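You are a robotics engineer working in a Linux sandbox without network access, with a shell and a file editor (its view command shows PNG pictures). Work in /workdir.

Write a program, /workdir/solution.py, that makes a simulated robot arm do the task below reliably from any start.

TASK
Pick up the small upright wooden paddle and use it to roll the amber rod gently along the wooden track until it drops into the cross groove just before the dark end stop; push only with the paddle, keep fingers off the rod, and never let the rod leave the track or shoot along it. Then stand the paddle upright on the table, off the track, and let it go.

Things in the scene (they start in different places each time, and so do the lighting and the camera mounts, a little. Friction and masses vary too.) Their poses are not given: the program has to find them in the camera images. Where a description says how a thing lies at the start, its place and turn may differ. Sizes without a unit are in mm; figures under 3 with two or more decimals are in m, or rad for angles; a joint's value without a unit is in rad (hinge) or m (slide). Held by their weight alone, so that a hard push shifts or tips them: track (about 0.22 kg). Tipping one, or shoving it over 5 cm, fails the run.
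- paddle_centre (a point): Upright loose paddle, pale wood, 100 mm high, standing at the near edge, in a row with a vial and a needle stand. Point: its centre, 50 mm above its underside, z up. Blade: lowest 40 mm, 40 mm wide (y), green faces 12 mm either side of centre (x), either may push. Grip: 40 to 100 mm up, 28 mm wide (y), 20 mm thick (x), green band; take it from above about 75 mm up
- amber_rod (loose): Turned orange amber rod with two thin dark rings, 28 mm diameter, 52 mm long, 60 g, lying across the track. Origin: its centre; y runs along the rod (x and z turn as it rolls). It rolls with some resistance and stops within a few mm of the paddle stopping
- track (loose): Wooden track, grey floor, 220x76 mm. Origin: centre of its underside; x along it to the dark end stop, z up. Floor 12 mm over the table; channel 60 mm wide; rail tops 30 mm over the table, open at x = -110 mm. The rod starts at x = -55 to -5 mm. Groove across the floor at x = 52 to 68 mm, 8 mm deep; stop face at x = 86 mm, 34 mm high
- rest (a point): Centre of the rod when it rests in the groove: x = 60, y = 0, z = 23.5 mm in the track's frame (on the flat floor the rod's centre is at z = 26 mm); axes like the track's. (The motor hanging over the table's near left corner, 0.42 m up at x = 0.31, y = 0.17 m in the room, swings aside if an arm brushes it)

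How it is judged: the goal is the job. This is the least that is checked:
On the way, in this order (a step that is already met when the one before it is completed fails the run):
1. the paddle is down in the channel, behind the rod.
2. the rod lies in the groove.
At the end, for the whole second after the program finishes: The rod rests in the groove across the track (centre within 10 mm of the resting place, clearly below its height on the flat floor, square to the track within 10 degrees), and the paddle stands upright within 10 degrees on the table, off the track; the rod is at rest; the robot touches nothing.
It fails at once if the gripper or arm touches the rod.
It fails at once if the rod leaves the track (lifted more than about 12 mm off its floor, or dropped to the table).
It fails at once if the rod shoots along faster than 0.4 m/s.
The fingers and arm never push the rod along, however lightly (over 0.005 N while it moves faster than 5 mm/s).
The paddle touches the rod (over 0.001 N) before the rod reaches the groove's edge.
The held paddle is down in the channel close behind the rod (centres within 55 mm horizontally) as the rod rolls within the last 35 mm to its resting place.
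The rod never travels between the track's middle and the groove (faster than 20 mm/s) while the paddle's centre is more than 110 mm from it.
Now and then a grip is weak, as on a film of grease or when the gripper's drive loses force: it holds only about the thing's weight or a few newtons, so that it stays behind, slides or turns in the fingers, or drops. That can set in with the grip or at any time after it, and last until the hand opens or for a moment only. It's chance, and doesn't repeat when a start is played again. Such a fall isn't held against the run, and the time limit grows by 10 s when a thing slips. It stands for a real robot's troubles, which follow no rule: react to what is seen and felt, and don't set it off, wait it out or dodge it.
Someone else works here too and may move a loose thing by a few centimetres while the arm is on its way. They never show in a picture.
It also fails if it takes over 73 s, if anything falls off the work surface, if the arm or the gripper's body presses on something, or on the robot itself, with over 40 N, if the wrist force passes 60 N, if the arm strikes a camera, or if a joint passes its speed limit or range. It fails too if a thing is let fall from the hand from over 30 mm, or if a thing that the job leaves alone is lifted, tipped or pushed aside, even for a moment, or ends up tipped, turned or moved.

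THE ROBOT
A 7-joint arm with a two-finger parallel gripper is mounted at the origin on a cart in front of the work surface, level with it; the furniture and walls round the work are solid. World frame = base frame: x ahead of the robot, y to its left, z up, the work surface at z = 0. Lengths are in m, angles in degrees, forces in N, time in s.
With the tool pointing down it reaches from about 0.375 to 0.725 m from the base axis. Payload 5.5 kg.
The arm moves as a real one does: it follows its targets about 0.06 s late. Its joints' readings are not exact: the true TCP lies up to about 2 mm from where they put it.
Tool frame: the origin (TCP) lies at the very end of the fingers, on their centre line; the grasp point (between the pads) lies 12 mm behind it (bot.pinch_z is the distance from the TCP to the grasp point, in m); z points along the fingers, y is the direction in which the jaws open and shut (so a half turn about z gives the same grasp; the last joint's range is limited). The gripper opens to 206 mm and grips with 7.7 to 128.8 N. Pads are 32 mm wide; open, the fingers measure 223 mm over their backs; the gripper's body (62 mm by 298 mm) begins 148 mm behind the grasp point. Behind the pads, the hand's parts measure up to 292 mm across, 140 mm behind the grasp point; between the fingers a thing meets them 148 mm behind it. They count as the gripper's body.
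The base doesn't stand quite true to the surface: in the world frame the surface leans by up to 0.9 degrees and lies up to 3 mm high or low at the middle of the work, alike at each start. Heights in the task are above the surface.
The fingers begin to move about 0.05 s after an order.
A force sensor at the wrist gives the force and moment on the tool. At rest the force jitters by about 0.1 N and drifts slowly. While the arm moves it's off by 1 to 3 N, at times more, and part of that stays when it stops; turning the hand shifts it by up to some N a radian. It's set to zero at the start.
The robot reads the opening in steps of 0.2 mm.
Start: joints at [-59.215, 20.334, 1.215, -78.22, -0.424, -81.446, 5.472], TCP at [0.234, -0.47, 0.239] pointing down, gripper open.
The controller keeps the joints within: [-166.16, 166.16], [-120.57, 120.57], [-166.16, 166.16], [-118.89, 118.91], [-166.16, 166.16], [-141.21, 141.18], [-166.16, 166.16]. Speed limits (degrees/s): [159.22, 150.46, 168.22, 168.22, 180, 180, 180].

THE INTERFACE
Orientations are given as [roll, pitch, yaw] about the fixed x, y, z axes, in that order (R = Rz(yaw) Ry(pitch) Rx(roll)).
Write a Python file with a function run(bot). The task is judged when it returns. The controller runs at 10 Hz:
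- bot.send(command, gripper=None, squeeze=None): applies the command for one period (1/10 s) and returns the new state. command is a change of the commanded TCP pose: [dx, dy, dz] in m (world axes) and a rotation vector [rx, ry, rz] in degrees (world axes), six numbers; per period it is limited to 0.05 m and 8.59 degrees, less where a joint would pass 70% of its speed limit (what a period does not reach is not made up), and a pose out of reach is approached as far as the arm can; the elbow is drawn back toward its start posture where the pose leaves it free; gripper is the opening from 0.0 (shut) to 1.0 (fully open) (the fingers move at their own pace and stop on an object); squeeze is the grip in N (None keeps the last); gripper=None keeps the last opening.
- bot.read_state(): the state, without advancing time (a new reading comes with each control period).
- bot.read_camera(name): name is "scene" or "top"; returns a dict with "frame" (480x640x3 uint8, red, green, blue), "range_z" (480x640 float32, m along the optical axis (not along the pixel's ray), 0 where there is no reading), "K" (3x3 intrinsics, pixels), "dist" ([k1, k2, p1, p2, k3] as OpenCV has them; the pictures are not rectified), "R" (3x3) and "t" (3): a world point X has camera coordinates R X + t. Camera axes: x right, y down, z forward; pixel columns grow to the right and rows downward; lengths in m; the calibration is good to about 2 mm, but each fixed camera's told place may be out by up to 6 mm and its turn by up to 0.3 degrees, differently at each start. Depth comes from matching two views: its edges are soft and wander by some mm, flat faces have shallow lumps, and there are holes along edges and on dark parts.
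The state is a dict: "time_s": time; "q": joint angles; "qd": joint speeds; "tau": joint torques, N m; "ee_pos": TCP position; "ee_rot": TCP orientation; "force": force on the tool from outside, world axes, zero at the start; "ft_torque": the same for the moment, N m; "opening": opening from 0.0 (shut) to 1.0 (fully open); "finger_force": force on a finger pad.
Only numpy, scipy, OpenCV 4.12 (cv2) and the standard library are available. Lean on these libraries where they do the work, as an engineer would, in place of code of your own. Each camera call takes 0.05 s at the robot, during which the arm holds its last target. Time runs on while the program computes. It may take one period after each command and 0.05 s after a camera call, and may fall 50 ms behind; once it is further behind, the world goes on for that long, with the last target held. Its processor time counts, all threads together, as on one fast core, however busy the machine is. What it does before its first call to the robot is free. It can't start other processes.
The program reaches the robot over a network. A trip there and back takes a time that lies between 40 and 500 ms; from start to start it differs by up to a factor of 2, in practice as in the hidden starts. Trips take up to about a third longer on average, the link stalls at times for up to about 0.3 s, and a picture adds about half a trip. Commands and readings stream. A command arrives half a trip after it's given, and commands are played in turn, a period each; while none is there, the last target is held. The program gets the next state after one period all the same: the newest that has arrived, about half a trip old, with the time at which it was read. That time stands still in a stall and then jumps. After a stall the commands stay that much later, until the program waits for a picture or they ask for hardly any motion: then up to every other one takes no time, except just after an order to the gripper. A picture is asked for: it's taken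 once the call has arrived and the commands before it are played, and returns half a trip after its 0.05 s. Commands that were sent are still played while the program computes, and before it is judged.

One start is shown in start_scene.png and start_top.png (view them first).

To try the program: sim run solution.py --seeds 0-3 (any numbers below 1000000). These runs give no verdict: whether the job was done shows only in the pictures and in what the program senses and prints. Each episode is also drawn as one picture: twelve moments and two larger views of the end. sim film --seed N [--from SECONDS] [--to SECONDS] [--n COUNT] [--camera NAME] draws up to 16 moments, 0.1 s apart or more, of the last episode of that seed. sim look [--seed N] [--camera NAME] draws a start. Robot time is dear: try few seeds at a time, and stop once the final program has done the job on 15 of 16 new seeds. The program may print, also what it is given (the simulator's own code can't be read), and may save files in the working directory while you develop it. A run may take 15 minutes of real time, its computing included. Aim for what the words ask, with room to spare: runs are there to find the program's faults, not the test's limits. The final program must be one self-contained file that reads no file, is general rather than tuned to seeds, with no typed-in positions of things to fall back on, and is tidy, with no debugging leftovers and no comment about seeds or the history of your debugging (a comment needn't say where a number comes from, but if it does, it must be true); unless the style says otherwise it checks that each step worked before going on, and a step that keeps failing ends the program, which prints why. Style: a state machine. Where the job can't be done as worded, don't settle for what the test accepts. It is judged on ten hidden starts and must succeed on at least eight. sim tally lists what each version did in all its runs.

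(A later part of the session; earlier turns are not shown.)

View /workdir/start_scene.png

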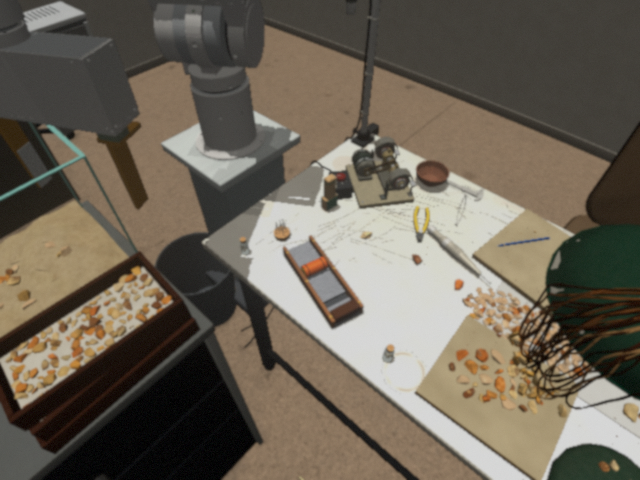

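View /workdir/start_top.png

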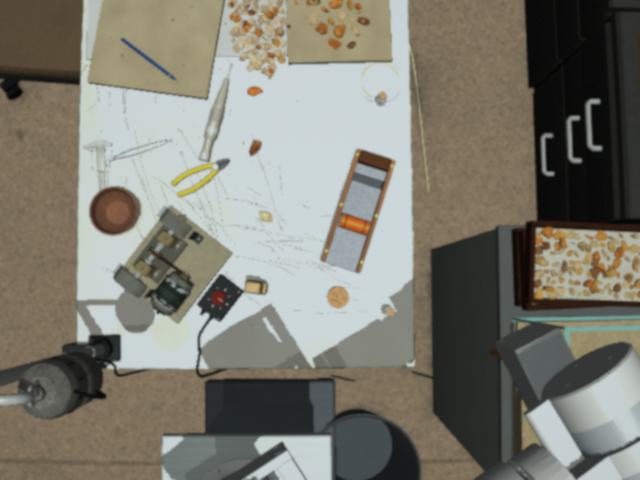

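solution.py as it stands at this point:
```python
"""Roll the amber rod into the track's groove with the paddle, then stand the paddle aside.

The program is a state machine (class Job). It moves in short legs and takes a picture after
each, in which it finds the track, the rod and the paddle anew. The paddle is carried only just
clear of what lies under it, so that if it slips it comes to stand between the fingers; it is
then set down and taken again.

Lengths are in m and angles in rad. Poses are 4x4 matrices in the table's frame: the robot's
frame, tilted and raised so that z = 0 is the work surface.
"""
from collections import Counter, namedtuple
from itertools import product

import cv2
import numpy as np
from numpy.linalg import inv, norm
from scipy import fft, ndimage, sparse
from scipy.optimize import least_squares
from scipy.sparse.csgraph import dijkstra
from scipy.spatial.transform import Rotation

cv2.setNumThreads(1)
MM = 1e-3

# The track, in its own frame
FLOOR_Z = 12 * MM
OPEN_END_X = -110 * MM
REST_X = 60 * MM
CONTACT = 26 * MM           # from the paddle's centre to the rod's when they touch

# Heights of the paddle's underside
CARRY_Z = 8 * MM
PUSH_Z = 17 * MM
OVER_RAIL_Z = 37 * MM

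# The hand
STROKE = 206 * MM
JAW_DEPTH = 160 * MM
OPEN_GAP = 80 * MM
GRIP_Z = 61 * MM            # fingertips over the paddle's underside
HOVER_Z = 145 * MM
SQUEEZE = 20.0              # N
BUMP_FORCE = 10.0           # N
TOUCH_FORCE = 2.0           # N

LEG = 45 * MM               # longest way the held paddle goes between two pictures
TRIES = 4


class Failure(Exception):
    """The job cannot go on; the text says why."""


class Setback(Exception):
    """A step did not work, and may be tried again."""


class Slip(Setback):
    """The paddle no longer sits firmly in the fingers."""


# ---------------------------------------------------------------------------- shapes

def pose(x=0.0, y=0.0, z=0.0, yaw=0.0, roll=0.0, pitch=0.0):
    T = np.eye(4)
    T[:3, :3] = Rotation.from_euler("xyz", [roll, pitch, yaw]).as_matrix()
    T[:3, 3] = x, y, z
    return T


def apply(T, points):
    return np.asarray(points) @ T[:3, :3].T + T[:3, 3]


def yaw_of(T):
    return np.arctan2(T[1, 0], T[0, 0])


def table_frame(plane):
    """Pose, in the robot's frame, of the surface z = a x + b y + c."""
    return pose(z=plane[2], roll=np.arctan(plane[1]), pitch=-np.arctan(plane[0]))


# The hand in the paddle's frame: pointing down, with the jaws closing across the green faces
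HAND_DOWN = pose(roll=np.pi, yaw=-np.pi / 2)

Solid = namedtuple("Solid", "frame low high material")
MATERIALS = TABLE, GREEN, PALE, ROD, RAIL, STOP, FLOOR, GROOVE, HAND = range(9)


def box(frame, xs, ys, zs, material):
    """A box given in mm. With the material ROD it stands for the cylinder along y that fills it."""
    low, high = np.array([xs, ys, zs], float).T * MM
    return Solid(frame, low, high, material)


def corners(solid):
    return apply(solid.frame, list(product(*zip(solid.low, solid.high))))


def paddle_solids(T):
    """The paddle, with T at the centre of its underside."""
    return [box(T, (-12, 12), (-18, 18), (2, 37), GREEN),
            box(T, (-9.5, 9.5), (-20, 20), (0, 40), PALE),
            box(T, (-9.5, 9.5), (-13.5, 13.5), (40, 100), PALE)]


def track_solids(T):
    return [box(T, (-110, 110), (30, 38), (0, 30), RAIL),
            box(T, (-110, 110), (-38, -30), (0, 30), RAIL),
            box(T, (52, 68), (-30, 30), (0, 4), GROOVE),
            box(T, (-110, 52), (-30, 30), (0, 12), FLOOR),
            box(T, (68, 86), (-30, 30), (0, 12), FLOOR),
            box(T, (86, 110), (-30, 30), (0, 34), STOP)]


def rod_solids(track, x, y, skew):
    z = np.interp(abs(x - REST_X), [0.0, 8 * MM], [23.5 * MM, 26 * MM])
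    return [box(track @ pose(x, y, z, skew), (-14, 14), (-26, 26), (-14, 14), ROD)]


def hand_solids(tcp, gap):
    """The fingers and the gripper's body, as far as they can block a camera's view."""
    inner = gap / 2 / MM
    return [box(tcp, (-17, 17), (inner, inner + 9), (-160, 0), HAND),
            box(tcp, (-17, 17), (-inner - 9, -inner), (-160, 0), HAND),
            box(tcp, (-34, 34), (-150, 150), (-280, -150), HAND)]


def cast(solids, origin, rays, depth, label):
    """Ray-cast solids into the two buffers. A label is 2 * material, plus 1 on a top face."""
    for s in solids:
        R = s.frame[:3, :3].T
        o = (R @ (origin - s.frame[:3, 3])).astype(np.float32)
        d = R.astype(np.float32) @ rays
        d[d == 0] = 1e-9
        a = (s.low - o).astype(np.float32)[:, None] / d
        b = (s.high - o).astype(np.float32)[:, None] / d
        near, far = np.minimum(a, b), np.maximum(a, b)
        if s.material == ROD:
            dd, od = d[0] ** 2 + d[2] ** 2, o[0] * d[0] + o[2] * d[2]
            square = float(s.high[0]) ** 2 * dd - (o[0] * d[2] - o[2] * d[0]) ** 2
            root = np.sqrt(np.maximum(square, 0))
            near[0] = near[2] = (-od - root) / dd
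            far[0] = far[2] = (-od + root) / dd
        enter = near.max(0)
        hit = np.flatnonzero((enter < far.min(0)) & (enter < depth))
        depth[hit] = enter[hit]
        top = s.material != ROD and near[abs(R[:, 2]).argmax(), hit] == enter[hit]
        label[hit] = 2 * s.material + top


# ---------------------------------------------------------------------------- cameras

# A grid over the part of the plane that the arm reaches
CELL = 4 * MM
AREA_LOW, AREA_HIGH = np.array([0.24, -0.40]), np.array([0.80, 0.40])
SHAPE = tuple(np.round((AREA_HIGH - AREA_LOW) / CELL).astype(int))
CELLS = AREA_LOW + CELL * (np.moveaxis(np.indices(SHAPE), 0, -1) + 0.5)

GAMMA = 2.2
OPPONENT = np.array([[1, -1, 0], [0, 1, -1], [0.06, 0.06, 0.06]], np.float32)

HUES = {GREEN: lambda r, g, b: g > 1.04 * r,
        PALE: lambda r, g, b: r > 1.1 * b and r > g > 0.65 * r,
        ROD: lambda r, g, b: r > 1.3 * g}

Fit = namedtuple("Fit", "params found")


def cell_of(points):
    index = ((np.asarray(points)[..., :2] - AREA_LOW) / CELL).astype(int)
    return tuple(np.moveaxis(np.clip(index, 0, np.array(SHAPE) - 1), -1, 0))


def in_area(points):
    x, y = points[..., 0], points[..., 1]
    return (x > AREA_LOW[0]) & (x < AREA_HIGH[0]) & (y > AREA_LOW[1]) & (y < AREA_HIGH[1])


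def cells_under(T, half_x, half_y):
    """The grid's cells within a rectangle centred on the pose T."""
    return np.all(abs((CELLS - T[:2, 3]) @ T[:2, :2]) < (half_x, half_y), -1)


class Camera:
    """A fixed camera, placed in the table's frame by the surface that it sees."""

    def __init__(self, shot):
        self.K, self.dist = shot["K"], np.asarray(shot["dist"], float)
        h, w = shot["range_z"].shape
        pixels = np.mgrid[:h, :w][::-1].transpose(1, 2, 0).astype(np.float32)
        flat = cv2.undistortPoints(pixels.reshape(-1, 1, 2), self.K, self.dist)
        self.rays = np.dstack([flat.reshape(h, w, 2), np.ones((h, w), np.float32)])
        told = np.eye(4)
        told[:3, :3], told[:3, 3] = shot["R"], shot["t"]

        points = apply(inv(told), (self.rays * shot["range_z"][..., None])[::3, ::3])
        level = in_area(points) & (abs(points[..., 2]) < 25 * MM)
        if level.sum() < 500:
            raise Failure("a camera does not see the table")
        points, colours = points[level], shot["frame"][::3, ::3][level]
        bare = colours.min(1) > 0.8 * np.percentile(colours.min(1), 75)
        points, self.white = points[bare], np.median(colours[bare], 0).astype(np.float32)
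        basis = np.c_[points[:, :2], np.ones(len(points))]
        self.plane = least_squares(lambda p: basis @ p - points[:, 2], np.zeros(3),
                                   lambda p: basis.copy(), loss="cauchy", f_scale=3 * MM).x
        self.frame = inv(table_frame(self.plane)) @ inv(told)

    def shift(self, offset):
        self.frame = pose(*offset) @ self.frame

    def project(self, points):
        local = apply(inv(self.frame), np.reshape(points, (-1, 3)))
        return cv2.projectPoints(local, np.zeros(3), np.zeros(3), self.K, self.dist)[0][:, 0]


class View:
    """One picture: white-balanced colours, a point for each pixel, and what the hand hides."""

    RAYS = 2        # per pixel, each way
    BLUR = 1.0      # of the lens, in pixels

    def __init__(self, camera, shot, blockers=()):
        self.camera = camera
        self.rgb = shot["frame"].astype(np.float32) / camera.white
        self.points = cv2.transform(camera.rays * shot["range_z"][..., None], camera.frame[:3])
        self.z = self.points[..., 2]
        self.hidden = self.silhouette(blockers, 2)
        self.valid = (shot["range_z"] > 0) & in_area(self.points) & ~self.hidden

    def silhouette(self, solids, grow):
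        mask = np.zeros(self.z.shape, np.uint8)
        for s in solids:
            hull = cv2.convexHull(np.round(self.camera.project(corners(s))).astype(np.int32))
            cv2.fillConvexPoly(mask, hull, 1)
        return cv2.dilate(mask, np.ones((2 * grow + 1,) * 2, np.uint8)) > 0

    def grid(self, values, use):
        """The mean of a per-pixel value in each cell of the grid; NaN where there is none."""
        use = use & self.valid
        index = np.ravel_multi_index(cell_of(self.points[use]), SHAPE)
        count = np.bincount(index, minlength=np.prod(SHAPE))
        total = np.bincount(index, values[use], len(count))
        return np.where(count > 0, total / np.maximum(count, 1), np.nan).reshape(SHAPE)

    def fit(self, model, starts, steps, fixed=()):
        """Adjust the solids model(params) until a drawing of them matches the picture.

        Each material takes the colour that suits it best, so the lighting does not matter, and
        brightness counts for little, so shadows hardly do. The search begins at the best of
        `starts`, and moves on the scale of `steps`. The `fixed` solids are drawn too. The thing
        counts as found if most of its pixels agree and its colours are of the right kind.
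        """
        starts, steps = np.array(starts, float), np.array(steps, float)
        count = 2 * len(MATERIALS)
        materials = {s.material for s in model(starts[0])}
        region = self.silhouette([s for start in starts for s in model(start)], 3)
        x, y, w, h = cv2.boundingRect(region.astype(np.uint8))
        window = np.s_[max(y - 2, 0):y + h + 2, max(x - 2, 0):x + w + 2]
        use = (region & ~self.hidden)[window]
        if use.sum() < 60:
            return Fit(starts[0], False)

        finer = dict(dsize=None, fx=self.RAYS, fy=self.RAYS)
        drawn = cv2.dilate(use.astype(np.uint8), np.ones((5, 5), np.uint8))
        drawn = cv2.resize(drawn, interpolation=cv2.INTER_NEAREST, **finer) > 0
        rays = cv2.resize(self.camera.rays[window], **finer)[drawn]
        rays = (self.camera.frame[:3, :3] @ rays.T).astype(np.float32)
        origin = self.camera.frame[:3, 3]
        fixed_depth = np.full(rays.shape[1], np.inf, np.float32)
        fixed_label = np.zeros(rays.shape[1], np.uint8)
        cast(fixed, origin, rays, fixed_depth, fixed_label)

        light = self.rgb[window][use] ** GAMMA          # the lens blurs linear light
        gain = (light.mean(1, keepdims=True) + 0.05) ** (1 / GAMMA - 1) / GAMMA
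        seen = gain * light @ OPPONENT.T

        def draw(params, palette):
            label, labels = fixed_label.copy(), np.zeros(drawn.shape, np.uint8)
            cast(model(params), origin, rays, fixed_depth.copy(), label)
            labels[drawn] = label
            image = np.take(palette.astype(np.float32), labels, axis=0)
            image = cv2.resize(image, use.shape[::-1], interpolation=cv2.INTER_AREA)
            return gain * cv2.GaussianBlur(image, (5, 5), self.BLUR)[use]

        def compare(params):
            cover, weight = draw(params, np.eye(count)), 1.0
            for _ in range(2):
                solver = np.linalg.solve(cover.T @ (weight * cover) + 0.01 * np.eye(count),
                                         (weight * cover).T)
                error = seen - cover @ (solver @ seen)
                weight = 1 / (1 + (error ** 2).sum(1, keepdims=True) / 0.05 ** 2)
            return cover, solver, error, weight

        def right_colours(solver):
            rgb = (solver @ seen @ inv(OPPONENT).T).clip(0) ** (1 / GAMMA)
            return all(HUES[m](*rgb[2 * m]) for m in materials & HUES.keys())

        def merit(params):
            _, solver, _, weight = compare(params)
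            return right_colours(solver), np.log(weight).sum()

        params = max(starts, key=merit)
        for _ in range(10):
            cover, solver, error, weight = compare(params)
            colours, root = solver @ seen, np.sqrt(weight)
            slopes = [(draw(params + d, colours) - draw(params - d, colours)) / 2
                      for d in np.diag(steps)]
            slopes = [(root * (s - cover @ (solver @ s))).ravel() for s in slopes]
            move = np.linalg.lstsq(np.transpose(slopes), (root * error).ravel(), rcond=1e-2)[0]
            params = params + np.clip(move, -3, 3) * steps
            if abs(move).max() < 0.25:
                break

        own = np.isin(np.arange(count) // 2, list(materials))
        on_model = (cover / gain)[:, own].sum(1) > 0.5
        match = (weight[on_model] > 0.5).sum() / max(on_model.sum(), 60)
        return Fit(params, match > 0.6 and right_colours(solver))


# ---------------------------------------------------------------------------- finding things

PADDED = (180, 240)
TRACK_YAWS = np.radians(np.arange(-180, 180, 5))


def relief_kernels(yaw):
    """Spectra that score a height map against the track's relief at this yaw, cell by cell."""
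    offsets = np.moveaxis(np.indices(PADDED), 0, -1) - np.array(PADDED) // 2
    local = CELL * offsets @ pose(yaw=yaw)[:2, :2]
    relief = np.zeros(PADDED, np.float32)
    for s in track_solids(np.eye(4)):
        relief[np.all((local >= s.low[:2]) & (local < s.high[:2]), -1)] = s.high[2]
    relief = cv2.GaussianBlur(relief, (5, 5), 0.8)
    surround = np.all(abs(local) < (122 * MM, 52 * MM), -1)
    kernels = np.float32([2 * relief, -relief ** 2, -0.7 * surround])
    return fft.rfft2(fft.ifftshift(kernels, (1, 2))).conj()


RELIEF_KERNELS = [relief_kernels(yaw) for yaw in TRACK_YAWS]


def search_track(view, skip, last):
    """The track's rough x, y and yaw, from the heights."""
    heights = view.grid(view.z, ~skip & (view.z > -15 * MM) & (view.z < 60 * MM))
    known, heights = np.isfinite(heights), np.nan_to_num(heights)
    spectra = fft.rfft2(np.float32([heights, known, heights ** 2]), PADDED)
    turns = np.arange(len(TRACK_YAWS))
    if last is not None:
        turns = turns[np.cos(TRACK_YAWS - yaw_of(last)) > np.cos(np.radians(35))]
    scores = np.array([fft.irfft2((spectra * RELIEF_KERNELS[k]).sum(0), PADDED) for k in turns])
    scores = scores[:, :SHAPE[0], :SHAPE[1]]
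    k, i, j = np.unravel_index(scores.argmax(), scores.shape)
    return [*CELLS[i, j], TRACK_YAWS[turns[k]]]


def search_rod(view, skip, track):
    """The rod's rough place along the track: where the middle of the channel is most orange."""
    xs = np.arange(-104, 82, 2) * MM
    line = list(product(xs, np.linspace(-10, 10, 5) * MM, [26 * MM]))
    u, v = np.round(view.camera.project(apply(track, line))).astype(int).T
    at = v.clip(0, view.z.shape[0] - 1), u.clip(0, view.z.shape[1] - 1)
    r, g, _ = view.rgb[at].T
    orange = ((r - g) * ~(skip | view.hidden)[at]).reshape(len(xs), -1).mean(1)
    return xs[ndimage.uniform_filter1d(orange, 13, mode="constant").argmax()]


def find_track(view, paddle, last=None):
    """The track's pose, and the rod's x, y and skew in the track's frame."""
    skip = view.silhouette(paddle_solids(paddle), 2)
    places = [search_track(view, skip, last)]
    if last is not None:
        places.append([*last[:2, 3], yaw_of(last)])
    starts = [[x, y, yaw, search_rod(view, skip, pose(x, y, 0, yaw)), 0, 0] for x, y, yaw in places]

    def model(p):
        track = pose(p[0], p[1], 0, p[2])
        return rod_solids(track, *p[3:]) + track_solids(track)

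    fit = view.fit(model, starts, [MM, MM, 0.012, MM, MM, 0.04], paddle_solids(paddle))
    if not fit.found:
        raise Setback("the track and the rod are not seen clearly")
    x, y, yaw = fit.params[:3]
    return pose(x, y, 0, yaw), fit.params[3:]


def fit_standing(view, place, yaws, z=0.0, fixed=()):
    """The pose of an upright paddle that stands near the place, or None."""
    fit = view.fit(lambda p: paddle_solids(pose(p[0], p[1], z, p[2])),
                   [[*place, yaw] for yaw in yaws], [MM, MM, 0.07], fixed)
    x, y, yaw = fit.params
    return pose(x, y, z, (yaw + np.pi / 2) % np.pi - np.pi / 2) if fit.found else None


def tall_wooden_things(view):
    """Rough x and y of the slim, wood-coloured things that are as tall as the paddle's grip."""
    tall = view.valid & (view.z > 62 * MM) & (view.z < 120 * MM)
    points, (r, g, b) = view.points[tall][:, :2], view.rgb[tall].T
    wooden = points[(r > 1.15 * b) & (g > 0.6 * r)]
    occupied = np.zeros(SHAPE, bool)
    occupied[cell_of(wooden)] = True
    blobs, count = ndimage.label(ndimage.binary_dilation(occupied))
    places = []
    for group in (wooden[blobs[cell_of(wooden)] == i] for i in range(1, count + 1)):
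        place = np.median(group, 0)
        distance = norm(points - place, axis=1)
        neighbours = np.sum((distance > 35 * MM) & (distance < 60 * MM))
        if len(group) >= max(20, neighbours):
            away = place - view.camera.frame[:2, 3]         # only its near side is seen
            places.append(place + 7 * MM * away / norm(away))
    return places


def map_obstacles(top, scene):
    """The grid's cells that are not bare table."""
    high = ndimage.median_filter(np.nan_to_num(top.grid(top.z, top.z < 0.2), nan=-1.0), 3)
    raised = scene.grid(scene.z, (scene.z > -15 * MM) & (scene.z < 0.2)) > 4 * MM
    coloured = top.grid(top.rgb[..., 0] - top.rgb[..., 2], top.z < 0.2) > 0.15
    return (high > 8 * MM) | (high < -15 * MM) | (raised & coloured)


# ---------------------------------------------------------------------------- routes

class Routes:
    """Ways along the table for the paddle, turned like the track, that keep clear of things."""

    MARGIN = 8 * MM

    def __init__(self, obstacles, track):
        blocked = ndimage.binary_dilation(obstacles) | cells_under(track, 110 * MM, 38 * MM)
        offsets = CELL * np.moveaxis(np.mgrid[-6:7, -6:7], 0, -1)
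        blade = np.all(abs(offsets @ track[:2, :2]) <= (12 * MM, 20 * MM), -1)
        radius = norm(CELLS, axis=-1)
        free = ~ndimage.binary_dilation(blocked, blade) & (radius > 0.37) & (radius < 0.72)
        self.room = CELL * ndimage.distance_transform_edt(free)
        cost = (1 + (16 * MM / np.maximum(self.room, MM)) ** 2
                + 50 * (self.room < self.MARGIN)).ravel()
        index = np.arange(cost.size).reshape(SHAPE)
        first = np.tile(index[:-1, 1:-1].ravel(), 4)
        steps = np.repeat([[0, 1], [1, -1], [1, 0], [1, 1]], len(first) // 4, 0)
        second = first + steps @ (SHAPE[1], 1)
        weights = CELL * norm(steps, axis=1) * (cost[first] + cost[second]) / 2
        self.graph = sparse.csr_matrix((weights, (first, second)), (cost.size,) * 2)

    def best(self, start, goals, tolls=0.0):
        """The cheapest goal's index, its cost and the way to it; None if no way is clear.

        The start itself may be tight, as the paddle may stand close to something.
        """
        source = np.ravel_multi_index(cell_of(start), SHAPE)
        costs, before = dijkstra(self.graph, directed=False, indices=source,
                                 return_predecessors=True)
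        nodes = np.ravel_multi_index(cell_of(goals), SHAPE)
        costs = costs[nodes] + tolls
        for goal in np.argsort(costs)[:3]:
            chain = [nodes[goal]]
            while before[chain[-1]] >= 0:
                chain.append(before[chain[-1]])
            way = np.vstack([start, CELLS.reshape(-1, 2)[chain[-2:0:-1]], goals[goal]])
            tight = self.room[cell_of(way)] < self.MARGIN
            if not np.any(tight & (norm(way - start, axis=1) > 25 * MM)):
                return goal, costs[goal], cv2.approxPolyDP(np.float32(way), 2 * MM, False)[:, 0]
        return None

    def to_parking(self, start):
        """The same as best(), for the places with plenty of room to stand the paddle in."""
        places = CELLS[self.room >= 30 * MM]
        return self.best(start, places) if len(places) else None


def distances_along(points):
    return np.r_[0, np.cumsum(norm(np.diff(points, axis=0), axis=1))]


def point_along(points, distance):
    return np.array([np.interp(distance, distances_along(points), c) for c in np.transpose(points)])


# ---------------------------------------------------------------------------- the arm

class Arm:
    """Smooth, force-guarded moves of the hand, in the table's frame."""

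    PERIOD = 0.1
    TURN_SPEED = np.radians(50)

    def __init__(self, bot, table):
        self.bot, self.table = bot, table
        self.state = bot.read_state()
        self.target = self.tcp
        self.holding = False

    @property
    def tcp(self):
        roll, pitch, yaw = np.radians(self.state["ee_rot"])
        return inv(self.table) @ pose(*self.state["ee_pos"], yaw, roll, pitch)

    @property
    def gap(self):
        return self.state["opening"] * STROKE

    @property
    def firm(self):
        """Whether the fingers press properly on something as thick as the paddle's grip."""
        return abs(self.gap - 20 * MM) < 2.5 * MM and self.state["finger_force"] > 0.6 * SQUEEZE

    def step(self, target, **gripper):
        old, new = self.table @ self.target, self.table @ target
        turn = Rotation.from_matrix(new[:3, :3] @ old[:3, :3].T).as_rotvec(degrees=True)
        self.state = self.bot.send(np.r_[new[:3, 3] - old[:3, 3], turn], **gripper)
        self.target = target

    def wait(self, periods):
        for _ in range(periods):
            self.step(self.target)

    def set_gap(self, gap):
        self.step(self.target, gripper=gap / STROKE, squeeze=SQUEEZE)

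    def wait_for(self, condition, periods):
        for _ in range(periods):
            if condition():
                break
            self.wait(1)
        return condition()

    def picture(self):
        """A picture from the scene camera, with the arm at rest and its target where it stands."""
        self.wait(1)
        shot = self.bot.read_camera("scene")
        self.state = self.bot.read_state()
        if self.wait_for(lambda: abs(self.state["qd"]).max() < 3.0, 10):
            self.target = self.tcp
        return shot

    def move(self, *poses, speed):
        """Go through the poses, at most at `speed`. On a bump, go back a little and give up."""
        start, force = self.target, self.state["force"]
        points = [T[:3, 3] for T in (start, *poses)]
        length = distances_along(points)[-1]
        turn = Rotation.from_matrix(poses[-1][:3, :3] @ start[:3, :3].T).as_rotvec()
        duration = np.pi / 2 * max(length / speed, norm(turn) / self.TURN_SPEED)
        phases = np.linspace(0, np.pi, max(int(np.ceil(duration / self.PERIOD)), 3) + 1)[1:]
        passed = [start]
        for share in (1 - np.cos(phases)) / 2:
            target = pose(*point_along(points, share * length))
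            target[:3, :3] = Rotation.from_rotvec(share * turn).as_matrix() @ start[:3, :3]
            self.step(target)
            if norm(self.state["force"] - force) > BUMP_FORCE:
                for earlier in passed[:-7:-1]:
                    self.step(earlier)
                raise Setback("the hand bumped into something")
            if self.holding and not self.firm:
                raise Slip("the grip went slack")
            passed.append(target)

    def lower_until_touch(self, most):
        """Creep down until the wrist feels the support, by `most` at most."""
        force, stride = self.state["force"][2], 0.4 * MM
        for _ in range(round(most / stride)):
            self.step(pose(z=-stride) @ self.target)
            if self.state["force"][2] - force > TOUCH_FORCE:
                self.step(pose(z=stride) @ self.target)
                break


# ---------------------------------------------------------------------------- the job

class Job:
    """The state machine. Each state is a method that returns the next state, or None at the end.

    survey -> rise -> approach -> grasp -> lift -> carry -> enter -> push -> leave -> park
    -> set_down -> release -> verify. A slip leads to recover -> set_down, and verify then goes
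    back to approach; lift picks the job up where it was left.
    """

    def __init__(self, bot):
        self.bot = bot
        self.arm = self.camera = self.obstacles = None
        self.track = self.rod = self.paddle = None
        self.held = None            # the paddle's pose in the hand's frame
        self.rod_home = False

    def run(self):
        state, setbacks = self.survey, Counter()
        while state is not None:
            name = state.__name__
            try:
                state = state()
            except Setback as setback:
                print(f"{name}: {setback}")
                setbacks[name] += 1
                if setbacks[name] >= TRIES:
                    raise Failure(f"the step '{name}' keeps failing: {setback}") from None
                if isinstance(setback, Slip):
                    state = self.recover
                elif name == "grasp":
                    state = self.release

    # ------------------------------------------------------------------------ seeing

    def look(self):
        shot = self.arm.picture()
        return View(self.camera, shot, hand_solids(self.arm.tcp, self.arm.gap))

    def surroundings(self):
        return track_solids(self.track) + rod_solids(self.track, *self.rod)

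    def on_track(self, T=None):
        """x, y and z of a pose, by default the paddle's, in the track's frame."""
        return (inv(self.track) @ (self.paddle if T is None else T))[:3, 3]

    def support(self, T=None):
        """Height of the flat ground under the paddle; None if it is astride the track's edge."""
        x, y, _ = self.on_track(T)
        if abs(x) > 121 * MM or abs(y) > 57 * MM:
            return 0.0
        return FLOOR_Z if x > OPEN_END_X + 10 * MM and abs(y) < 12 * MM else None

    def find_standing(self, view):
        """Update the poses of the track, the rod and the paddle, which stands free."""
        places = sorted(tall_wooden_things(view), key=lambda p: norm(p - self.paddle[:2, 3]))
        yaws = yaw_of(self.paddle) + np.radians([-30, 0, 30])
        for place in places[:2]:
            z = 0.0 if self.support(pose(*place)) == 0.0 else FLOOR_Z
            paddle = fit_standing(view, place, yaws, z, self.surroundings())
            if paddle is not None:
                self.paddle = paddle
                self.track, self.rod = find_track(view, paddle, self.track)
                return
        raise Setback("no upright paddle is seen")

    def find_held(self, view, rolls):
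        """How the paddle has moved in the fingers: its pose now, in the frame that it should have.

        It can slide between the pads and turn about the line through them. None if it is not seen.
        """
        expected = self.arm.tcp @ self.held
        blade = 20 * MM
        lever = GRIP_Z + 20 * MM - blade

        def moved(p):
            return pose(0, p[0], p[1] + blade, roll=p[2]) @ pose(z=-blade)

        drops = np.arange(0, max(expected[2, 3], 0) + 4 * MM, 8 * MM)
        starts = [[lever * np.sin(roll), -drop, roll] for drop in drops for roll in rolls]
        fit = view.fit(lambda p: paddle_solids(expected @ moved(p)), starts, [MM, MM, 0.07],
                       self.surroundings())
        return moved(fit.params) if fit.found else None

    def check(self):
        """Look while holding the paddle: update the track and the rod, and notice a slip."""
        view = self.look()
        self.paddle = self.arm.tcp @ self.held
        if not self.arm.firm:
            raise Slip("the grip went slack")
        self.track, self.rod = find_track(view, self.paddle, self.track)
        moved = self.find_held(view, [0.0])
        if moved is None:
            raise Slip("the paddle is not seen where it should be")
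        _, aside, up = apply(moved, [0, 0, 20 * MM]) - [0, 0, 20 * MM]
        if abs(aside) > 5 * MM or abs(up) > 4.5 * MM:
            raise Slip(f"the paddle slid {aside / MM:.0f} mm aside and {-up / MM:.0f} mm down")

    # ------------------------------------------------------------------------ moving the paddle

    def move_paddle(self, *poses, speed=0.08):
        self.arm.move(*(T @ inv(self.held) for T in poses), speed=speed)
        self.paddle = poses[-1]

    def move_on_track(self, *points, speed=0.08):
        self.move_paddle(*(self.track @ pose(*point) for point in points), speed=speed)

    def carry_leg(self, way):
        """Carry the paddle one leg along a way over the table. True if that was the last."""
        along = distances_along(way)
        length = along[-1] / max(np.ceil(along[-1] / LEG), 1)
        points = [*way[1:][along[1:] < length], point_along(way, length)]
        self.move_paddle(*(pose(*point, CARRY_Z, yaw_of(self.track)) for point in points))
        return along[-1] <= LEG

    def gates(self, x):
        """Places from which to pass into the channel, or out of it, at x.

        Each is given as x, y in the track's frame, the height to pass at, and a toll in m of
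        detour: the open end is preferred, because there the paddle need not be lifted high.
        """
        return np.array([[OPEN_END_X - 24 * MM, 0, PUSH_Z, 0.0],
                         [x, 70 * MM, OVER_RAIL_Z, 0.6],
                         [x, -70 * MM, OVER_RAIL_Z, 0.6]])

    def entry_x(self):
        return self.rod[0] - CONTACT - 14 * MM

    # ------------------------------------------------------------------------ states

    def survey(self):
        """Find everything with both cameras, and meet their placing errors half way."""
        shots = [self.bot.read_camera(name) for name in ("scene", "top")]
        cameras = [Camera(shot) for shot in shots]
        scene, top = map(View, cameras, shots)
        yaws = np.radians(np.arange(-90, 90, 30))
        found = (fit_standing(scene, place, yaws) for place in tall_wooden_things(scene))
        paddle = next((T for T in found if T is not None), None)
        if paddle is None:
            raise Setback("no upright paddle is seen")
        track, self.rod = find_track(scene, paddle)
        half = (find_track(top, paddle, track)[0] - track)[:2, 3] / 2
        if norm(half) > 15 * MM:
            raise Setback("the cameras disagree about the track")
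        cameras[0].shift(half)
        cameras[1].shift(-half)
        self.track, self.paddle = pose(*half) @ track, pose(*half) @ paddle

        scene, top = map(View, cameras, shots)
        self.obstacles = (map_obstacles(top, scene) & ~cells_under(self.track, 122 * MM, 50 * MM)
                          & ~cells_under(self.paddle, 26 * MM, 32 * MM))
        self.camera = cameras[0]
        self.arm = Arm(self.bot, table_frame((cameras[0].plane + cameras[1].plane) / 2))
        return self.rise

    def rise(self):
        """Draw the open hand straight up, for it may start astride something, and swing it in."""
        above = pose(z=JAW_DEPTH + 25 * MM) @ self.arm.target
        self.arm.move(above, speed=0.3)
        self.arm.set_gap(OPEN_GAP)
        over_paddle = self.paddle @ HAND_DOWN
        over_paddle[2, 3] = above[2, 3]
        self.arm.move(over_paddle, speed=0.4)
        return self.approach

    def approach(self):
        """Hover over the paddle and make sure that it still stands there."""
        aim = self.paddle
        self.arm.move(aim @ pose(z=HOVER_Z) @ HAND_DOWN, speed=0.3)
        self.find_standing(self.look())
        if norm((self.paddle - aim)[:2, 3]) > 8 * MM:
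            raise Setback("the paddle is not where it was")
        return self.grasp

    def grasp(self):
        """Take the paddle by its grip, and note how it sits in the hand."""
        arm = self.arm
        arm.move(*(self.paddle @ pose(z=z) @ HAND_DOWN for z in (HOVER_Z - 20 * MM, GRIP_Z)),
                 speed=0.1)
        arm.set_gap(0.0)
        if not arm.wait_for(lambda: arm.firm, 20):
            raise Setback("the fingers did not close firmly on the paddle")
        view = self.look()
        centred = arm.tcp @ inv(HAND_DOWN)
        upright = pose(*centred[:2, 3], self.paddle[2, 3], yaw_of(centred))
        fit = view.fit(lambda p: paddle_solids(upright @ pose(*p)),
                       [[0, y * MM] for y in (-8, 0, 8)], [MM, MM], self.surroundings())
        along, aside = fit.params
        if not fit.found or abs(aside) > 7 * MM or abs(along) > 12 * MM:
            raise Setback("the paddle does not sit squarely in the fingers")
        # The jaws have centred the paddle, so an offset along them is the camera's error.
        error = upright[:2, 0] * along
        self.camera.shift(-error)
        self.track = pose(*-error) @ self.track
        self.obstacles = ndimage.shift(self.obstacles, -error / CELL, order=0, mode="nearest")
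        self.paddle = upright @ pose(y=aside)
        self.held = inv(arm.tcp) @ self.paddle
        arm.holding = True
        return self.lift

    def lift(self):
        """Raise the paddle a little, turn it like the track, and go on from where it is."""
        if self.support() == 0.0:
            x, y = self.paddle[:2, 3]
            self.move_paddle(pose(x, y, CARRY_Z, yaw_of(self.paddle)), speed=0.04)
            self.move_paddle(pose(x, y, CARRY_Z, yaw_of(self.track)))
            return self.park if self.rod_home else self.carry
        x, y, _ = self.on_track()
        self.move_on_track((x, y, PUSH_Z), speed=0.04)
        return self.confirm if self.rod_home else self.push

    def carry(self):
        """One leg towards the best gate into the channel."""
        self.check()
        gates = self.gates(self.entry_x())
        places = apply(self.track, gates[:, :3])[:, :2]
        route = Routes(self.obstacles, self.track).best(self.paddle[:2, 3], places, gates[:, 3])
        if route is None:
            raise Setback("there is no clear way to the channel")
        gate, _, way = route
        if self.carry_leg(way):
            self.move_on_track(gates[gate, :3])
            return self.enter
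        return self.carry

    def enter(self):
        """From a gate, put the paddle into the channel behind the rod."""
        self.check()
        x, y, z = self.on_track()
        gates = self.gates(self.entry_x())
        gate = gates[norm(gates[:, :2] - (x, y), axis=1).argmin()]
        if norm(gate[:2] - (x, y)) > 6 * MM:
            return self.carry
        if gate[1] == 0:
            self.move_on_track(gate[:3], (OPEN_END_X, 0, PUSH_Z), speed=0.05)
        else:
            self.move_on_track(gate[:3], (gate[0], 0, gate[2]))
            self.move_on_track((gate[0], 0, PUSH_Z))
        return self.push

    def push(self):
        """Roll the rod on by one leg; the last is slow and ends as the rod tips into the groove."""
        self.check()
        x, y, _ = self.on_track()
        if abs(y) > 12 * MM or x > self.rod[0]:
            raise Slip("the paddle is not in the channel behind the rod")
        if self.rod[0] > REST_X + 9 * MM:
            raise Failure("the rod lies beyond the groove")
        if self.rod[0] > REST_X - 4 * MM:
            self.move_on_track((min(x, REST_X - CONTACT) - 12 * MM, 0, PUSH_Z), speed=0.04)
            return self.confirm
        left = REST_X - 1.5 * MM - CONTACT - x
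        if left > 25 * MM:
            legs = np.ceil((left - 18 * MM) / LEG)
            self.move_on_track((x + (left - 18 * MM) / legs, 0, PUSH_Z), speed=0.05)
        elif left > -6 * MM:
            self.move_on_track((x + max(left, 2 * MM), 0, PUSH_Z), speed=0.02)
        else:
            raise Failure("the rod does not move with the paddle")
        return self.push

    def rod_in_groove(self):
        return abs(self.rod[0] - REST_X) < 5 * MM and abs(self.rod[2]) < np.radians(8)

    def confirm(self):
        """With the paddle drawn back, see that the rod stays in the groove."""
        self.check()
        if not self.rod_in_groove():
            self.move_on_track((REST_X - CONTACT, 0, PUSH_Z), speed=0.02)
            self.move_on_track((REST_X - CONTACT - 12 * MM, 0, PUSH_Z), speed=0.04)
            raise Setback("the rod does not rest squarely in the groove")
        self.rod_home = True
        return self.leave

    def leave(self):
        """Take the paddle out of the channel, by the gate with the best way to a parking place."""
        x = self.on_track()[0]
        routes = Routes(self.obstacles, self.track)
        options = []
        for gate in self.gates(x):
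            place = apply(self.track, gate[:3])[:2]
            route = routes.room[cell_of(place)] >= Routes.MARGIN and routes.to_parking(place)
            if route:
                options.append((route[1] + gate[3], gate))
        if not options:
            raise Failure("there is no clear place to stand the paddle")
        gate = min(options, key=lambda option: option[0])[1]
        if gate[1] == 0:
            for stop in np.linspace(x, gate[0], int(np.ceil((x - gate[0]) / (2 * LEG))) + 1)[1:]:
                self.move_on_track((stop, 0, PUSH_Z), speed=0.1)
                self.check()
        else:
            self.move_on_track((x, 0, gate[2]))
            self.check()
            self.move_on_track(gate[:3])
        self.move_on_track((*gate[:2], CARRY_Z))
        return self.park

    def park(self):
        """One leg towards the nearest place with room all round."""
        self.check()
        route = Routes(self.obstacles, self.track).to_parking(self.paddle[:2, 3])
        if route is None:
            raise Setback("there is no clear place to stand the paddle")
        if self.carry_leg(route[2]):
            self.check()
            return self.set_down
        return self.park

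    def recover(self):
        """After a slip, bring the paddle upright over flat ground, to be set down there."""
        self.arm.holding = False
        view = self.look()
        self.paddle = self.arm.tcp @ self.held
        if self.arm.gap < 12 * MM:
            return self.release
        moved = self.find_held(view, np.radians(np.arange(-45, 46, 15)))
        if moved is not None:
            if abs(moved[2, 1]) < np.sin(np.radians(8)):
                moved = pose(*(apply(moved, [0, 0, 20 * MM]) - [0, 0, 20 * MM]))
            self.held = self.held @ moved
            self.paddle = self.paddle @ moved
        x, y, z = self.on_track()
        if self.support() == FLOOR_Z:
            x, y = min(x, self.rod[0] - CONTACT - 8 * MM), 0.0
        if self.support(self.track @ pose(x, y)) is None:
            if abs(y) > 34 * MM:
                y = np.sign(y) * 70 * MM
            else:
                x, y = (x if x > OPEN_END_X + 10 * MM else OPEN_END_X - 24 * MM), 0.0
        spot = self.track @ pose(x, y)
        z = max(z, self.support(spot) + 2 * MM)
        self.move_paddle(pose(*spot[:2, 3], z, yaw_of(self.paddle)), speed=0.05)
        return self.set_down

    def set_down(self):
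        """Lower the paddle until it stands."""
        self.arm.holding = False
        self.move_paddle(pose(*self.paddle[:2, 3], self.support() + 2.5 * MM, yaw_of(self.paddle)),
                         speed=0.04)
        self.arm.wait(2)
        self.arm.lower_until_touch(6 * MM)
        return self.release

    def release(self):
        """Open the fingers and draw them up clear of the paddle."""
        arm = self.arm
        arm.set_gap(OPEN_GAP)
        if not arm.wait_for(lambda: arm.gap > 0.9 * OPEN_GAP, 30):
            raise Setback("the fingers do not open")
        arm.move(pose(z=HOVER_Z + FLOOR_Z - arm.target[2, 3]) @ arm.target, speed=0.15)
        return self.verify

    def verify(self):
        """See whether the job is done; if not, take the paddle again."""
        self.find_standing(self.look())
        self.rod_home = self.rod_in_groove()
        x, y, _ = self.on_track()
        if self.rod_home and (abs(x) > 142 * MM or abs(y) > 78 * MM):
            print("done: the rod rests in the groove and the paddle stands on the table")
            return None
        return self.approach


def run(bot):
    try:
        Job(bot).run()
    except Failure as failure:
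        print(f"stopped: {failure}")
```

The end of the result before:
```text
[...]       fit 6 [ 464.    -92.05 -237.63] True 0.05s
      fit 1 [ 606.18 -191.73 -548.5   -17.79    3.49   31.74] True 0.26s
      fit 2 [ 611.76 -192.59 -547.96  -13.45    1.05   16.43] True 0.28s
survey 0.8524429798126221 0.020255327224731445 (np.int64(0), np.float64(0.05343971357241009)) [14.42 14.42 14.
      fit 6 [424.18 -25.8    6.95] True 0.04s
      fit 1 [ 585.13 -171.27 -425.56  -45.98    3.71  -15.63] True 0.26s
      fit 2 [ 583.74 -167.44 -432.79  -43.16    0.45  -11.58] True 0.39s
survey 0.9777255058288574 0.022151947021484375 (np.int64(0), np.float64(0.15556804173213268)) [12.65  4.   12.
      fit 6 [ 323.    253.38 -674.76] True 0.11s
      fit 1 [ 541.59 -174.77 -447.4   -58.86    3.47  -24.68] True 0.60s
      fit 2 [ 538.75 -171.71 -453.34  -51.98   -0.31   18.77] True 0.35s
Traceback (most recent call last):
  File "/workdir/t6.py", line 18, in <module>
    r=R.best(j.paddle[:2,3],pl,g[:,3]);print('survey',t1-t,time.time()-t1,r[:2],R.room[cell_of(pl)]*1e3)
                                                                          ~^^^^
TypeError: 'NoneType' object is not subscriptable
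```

```bash
cd /workdir; python3 - <<'E'
s=open('solution.py').read()
def rep(a,b):
    global s
    assert s.count(a)==1,(s.count(a),a); s=s.replace(a,b)
rep('''        top = s.material != ROD and near[abs(R[:, 2]).argmax(), hit] == enter[hit]
''','''        if s.material == ROD:
            top = o[2] + enter[hit] * d[2, hit] > 0.5 * s.high[2]
        else:
            top = near[abs(R[:, 2]).argmax(), hit] == enter[hit]
''')
rep('''HUES = {GREEN: lambda r, g, b: g > 1.04 * r,
        PALE: lambda r, g, b: r > 1.1 * b and r > g > 0.65 * r,
        ROD: lambda r, g, b: r > 1.3 * g}''','''HUES = {2 * GREEN: lambda r, g, b: g > 1.04 * r,
        2 * PALE: lambda r, g, b: r > 1.15 * b and r > g > 0.65 * r,
        2 * ROD + 1: lambda r, g, b: r > 1.3 * g}''')
rep("all(HUES[m](*rgb[2 * m]) for m in materials & HUES.keys())","all(test(*rgb[label]) for label, test in HUES.items() if label // 2 in materials)")
rep('''    places = []
    for group in (wooden[blobs[cell_of(wooden)] == i] for i in range(1, count + 1)):
''','''    groups = [wooden[blobs[cell_of(wooden)] == i] for i in range(1, count + 1)]
    places = []
    for group in sorted(groups, key=len, reverse=True):
''')
rep('''        found = (fit_standing(scene, place, yaws) for place in tall_wooden_things(scene))
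''','''        from_above = tall_wooden_things(top)
        found = (fit_standing(scene, place, yaws) for place in tall_wooden_things(scene)
                 if any(norm(place - other) < 35 * MM for other in from_above))
''')
open('solution.py','w').write(s)
E
OMP_NUM_THREADS=1 python3 t6.py | cut -c1-110
```

```text
      fit 6 [ 431.56 -116.81 -494.38] True 0.04s
      fit 1 [ 613.79 -179.34 -493.33   -6.13    1.17   -5.69] True 0.18s
      fit 2 [ 605.92 -171.66 -494.98   -4.95    0.13   -0.89] True 0.43s
survey 1.7165133953094482 0.02473282814025879 (np.int64(0), np.float64(0.08039032431102178)) [14.42 11.31 11.3
      fit 6 [ 373.57 -275.13  125.56] True 0.05s
      fit 1 [ 618.45 -204.76 -483.6   -45.21    2.54    0.74] True 0.24s
      fit 2 [ 617.   -209.4  -482.34  -44.26    1.37    4.97] True 0.37s
survey 0.9807813167572021 0.02816915512084961 (np.int64(0), np.float64(0.2485962648571288)) [14.42 12.65 14.42
      fit 6 [ 424.33 -139.65 -523.97] True 0.04s
      fit 1 [ 576.28 -188.58 -392.24  -10.48    3.05    2.37] True 0.26s
      fit 2 [ 580.74 -189.   -392.6   -10.38    0.98    0.94] True 0.44s
survey 1.0521061420440674 0.02297067642211914 (np.int64(0), np.float64(0.04255048636545302)) [12.65 12.65 12.6
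      fit 6 [ 464.    -92.05 -237.63] True 0.04s
      fit 1 [ 606.18 -191.71 -548.56  -16.03    2.59    9.07] True 0.19s
      fit 2 [ 611.75 -192.59 -547.99  -14.44    1.29    4.72] True 0.32s
survey 0.836378812789917 0.025838613510131836 (np.int64(0), np.float64(0.05343971357241009)) [14.42 14.42 11.3
      fit 6 [424.18 -25.8    6.95] True 0.04s
      fit 1 [ 585.24 -171.35 -425.56  -43.64    1.66   -2.8 ] True 0.24s
      fit 2 [ 583.73 -167.44 -432.83  -43.87    0.37    0.27] True 0.40s
survey 1.0031170845031738 0.021016359329223633 (np.int64(0), np.float64(0.15556804173213268)) [12.65  0.   12.
      fit 6 [ 381.85 -225.27 -104.73] True 0.04s
      fit 1 [ 541.64 -174.8  -447.2   -51.81    0.2    -4.04] True 0.33s
      fit 2 [ 538.72 -171.69 -453.33  -52.53   -0.39   -2.19] True 0.44s
survey 1.080817699432373 0.025546789169311523 (np.int64(2), np.float64(0.6701771089073356)) [ 4.   12.65 14.42
      fit 6 [ 363.48 -250.44  115.19] True 0.03s
      fit 1 [ 593.11 -217.37 -246.34  -47.3     1.13   -2.68] True 0.26s
      fit 2 [ 589.76 -217.82 -244.18  -47.31   -0.29   -1.22] True 0.26s
survey 0.8143210411071777 0.021367549896240234 (np.int64(0), np.float64(0.20521184643041995)) [12. 12. 16.]
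      fit 6 [ 416.68 -224.41  -82.95] True 0.05s
      fit 1 [ 589.52 -191.65 -474.71  -40.42    2.62    7.9 ] True 0.27s
      fit 2 [ 593.97 -193.43 -469.16  -39.73    1.23    0.35] True 0.45s
survey 1.067838191986084 0.02502894401550293 (np.int64(0), np.float64(0.18644024024719058)) [12.65 14.42 12.65
      fit 6 [ 431.27 -116.53 -491.67] True 0.03s
      fit 1 [ 613.88 -179.29 -493.68   -6.09    1.14   -5.44] True 0.25s
      fit 2 [ 605.92 -171.66 -494.98   -4.95    0.13   -0.89] True 0.45s
hover
      fit 3 [ 426.93 -112.14 -462.89] True 0.03s
      fit 2 [ 609.6  -175.3  -493.64   -5.72    1.09    1.13] True 0.25s
down
SETBACK no upright paddle is seen
shut
      fit 3 [-4.33 -0.08] True 0.03s
lift
      fit 2 [ 613.29 -177.2  -493.92   -5.55    1.13   -2.87] True 0.33s
      fit 3 [-0.09  0.29 26.48] True 0.02s
      fit 4 [ -0.14 -13.88  25.71] True 0.03s
      fit 21 [ -23.46    4.6  -370.34] True 0.17s
hop
      fit 2 [ 614.13 -177.66 -495.35   -7.54   -1.27  -11.63] True 0.23s
      fit 5 [ 0.83 -1.26 17.31] True 0.04s
      fit 7 [  0.98 -15.76  16.83] True 0.04s
      fit 42 [  -2.83  -47.34 -160.23] False 0.33s
in
      fit 2 [ 613.95 -177.5  -495.53   -7.22   -1.17  -20.51] True 0.19s
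      fit 3 [ 0.24 -1.33 43.39] True 0.03s
      fit 5 [  0.32 -15.6   43.35] True 0.03s
      fit 28 [ -24.03    2.44 -369.86] True 0.15s
mid
      fit 2 [ 613.22 -176.94 -491.46   32.78   -3.15   37.8 ] True 0.20s
      fit 3 [ 0.79 -0.91 45.95] True 0.02s
      fit 5 [  0.93 -16.2   30.52] True 0.03s
      fit 28 [ -42.23  -28.71 -627.12] False 0.19s
end
      fit 2 [ 613.52 -177.02 -488.75   60.56   -1.49  -53.5 ] True 0.31s
      fit 3 [ 1.02 -2.84 22.48] True 0.06s
      fit 5 [  1.11 -16.89  26.26] True 0.08s
      fit 28 [ -24.23    1.2  -269.02] True 0.24s
back
      fit 2 [ 612.74 -176.42 -487.6    61.89   -2.02  -42.61] True 0.14s
      fit 3 [ 0.61 -1.62 31.8 ] True 0.04s
      fit 5 [  0.68 -16.04  27.49] True 0.03s
      fit 28 [ -23.77    1.4  -358.79] True 0.21s
out
      fit 2 [ 613.99 -177.58 -493.14   60.79    0.19   -1.66] True 0.21s
      fit 6 [ 1.46 -1.86 31.24] True 0.05s
      fit 7 [  1.49 -15.88  30.54] True 0.04s
      fit 42 [ -22.8     2.02 -371.95] True 0.27s
low
      fit 2 [ 614.1  -177.65 -493.49   60.6     0.12   -5.52] True 0.26s
      fit 1 [ 1.75 -2.38 37.64] True 0.03s
      fit 3 [  1.71 -16.5   35.08] True 0.03s
      fit 14 [ -22.75    1.6  -366.12] True 0.11s
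set
      fit 2 [ 614.12 -177.66 -493.62   60.52    0.11   -5.58] True 0.16s
      fit 1 [ 1.9  -2.23 39.33] True 0.02s
      fit 3 [  1.88 -16.3   35.7 ] True 0.02s
      fit 14 [ -22.45    1.93 -358.36] True 0.11s
done
      fit 3 [ 667.7  -105.2  -468.19] True 0.02s
      fit 2 [ 614.12 -177.67 -493.63   60.49    0.11   -6.23] True 0.15s
      fit 6 [ 463.96  -92.09 -219.21] True 0.04s
      fit 1 [ 606.19 -191.73 -548.42  -16.1     2.63    8.7 ] True 0.19s
      fit 2 [ 611.75 -192.59 -547.99  -14.44    1.29    4.72] True 0.25s
hover
      fit 3 [ 466.05  -91.41 -221.09] True 0.04s
      fit 2 [ 608.29 -192.41 -545.75  -15.17    3.39   -6.91] True 0.27s
down
      fit 3 [ 464.95  -90.05 -220.6 ] True 0.05s
      fit 2 [ 608.32 -192.3  -545.47  -15.12    2.51   -7.47] True 0.34s
shut
      fit 3 [-2.23  2.67] True 0.04s
lift
      fit 2 [ 610.54 -192.7  -545.56  -15.11    2.76   -5.38] True 0.35s
      fit 3 [-0.06 -0.42 10.07] True 0.03s
      fit 4 [  0.18 -15.13  -1.52] True 0.03s
      fit 21 [ -23.26    5.15 -401.09] True 0.20s
hop
      fit 2 [ 610.96 -193.   -548.19  -15.6     2.62    0.18] True 0.23s
      fit 5 [-0.94  1.03  0.89] True 0.04s
      fit 7 [ -0.91 -13.12   1.84] True 0.04s
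      fit 42 [ -23.92    5.8  -393.52] True 0.28s
in
      fit 2 [ 611.13 -192.91 -548.74  -15.71    2.49    1.12] True 0.18s
      fit 3 [ -0.89   1.57 -16.11] True 0.02s
      fit 5 [ -0.88 -12.73 -16.15] True 0.04s
      fit 28 [ -23.36    7.22 -418.76] True 0.20s
mid
      fit 2 [ 610.87 -192.85 -547.8    26.72    1.96   -9.72] True 0.40s
      fit 3 [-1.2  -4.3   4.86] True 0.04s
      fit 5 [ -1.17 -18.11   0.54] True 0.03s
      fit 28 [ -25.98    1.17 -393.35] True 0.14s
end
      fit 2 [ 606.99 -189.37 -549.63   65.94    0.92    1.28] True 0.40s
      fit 3 [-0.85 -4.47 -8.21] True 0.06s
      fit 5 [ -0.88 -18.55  -1.65] True 0.04s
      fit 28 [ -25.89    0.81 -405.38] True 0.16s
back
      fit 2 [ 606.86 -189.78 -548.56   65.45    1.27  -15.74] True 0.19s
      fit 3 [ -0.6   -0.09 -32.23] True 0.04s
      fit 5 [ -0.64 -14.67 -26.4 ] True 0.05s
      fit 28 [ -24.96    2.74 -412.76] True 0.20s
out
      fit 2 [ 606.96 -189.36 -544.52   65.99    0.05   -7.27] True 0.14s
      fit 6 [ 0.24 -1.57  3.86] True 0.03s
      fit 7 [  0.24 -15.77   6.82] True 0.03s
      fit 42 [ -24.56    1.33 -399.39] True 0.27s
low
      fit 2 [ 606.86 -189.08 -543.63   66.24   -0.62   -9.12] True 0.21s
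      fit 1 [ 0.44 -1.91 -7.27] True 0.02s
      fit 3 [  0.46 -16.27  -1.87] True 0.02s
      fit 14 [ -24.27    1.58 -398.69] True 0.09s
set
      fit 2 [ 606.78 -188.98 -543.78   66.34   -0.7   -14.38] True 0.23s
      fit 1 [ 0.23 -1.87 -1.14] True 0.03s
      fit 3 [  0.19 -15.95   3.3 ] True 0.02s
      fit 14 [ -24.2     2.23 -393.93] True 0.11s
done
      fit 3 [ 671.46 -123.53 -526.51] True 0.05s
      fit 2 [ 607.11 -189.38 -543.85   65.7     0.39  -12.57] True 0.16s
```

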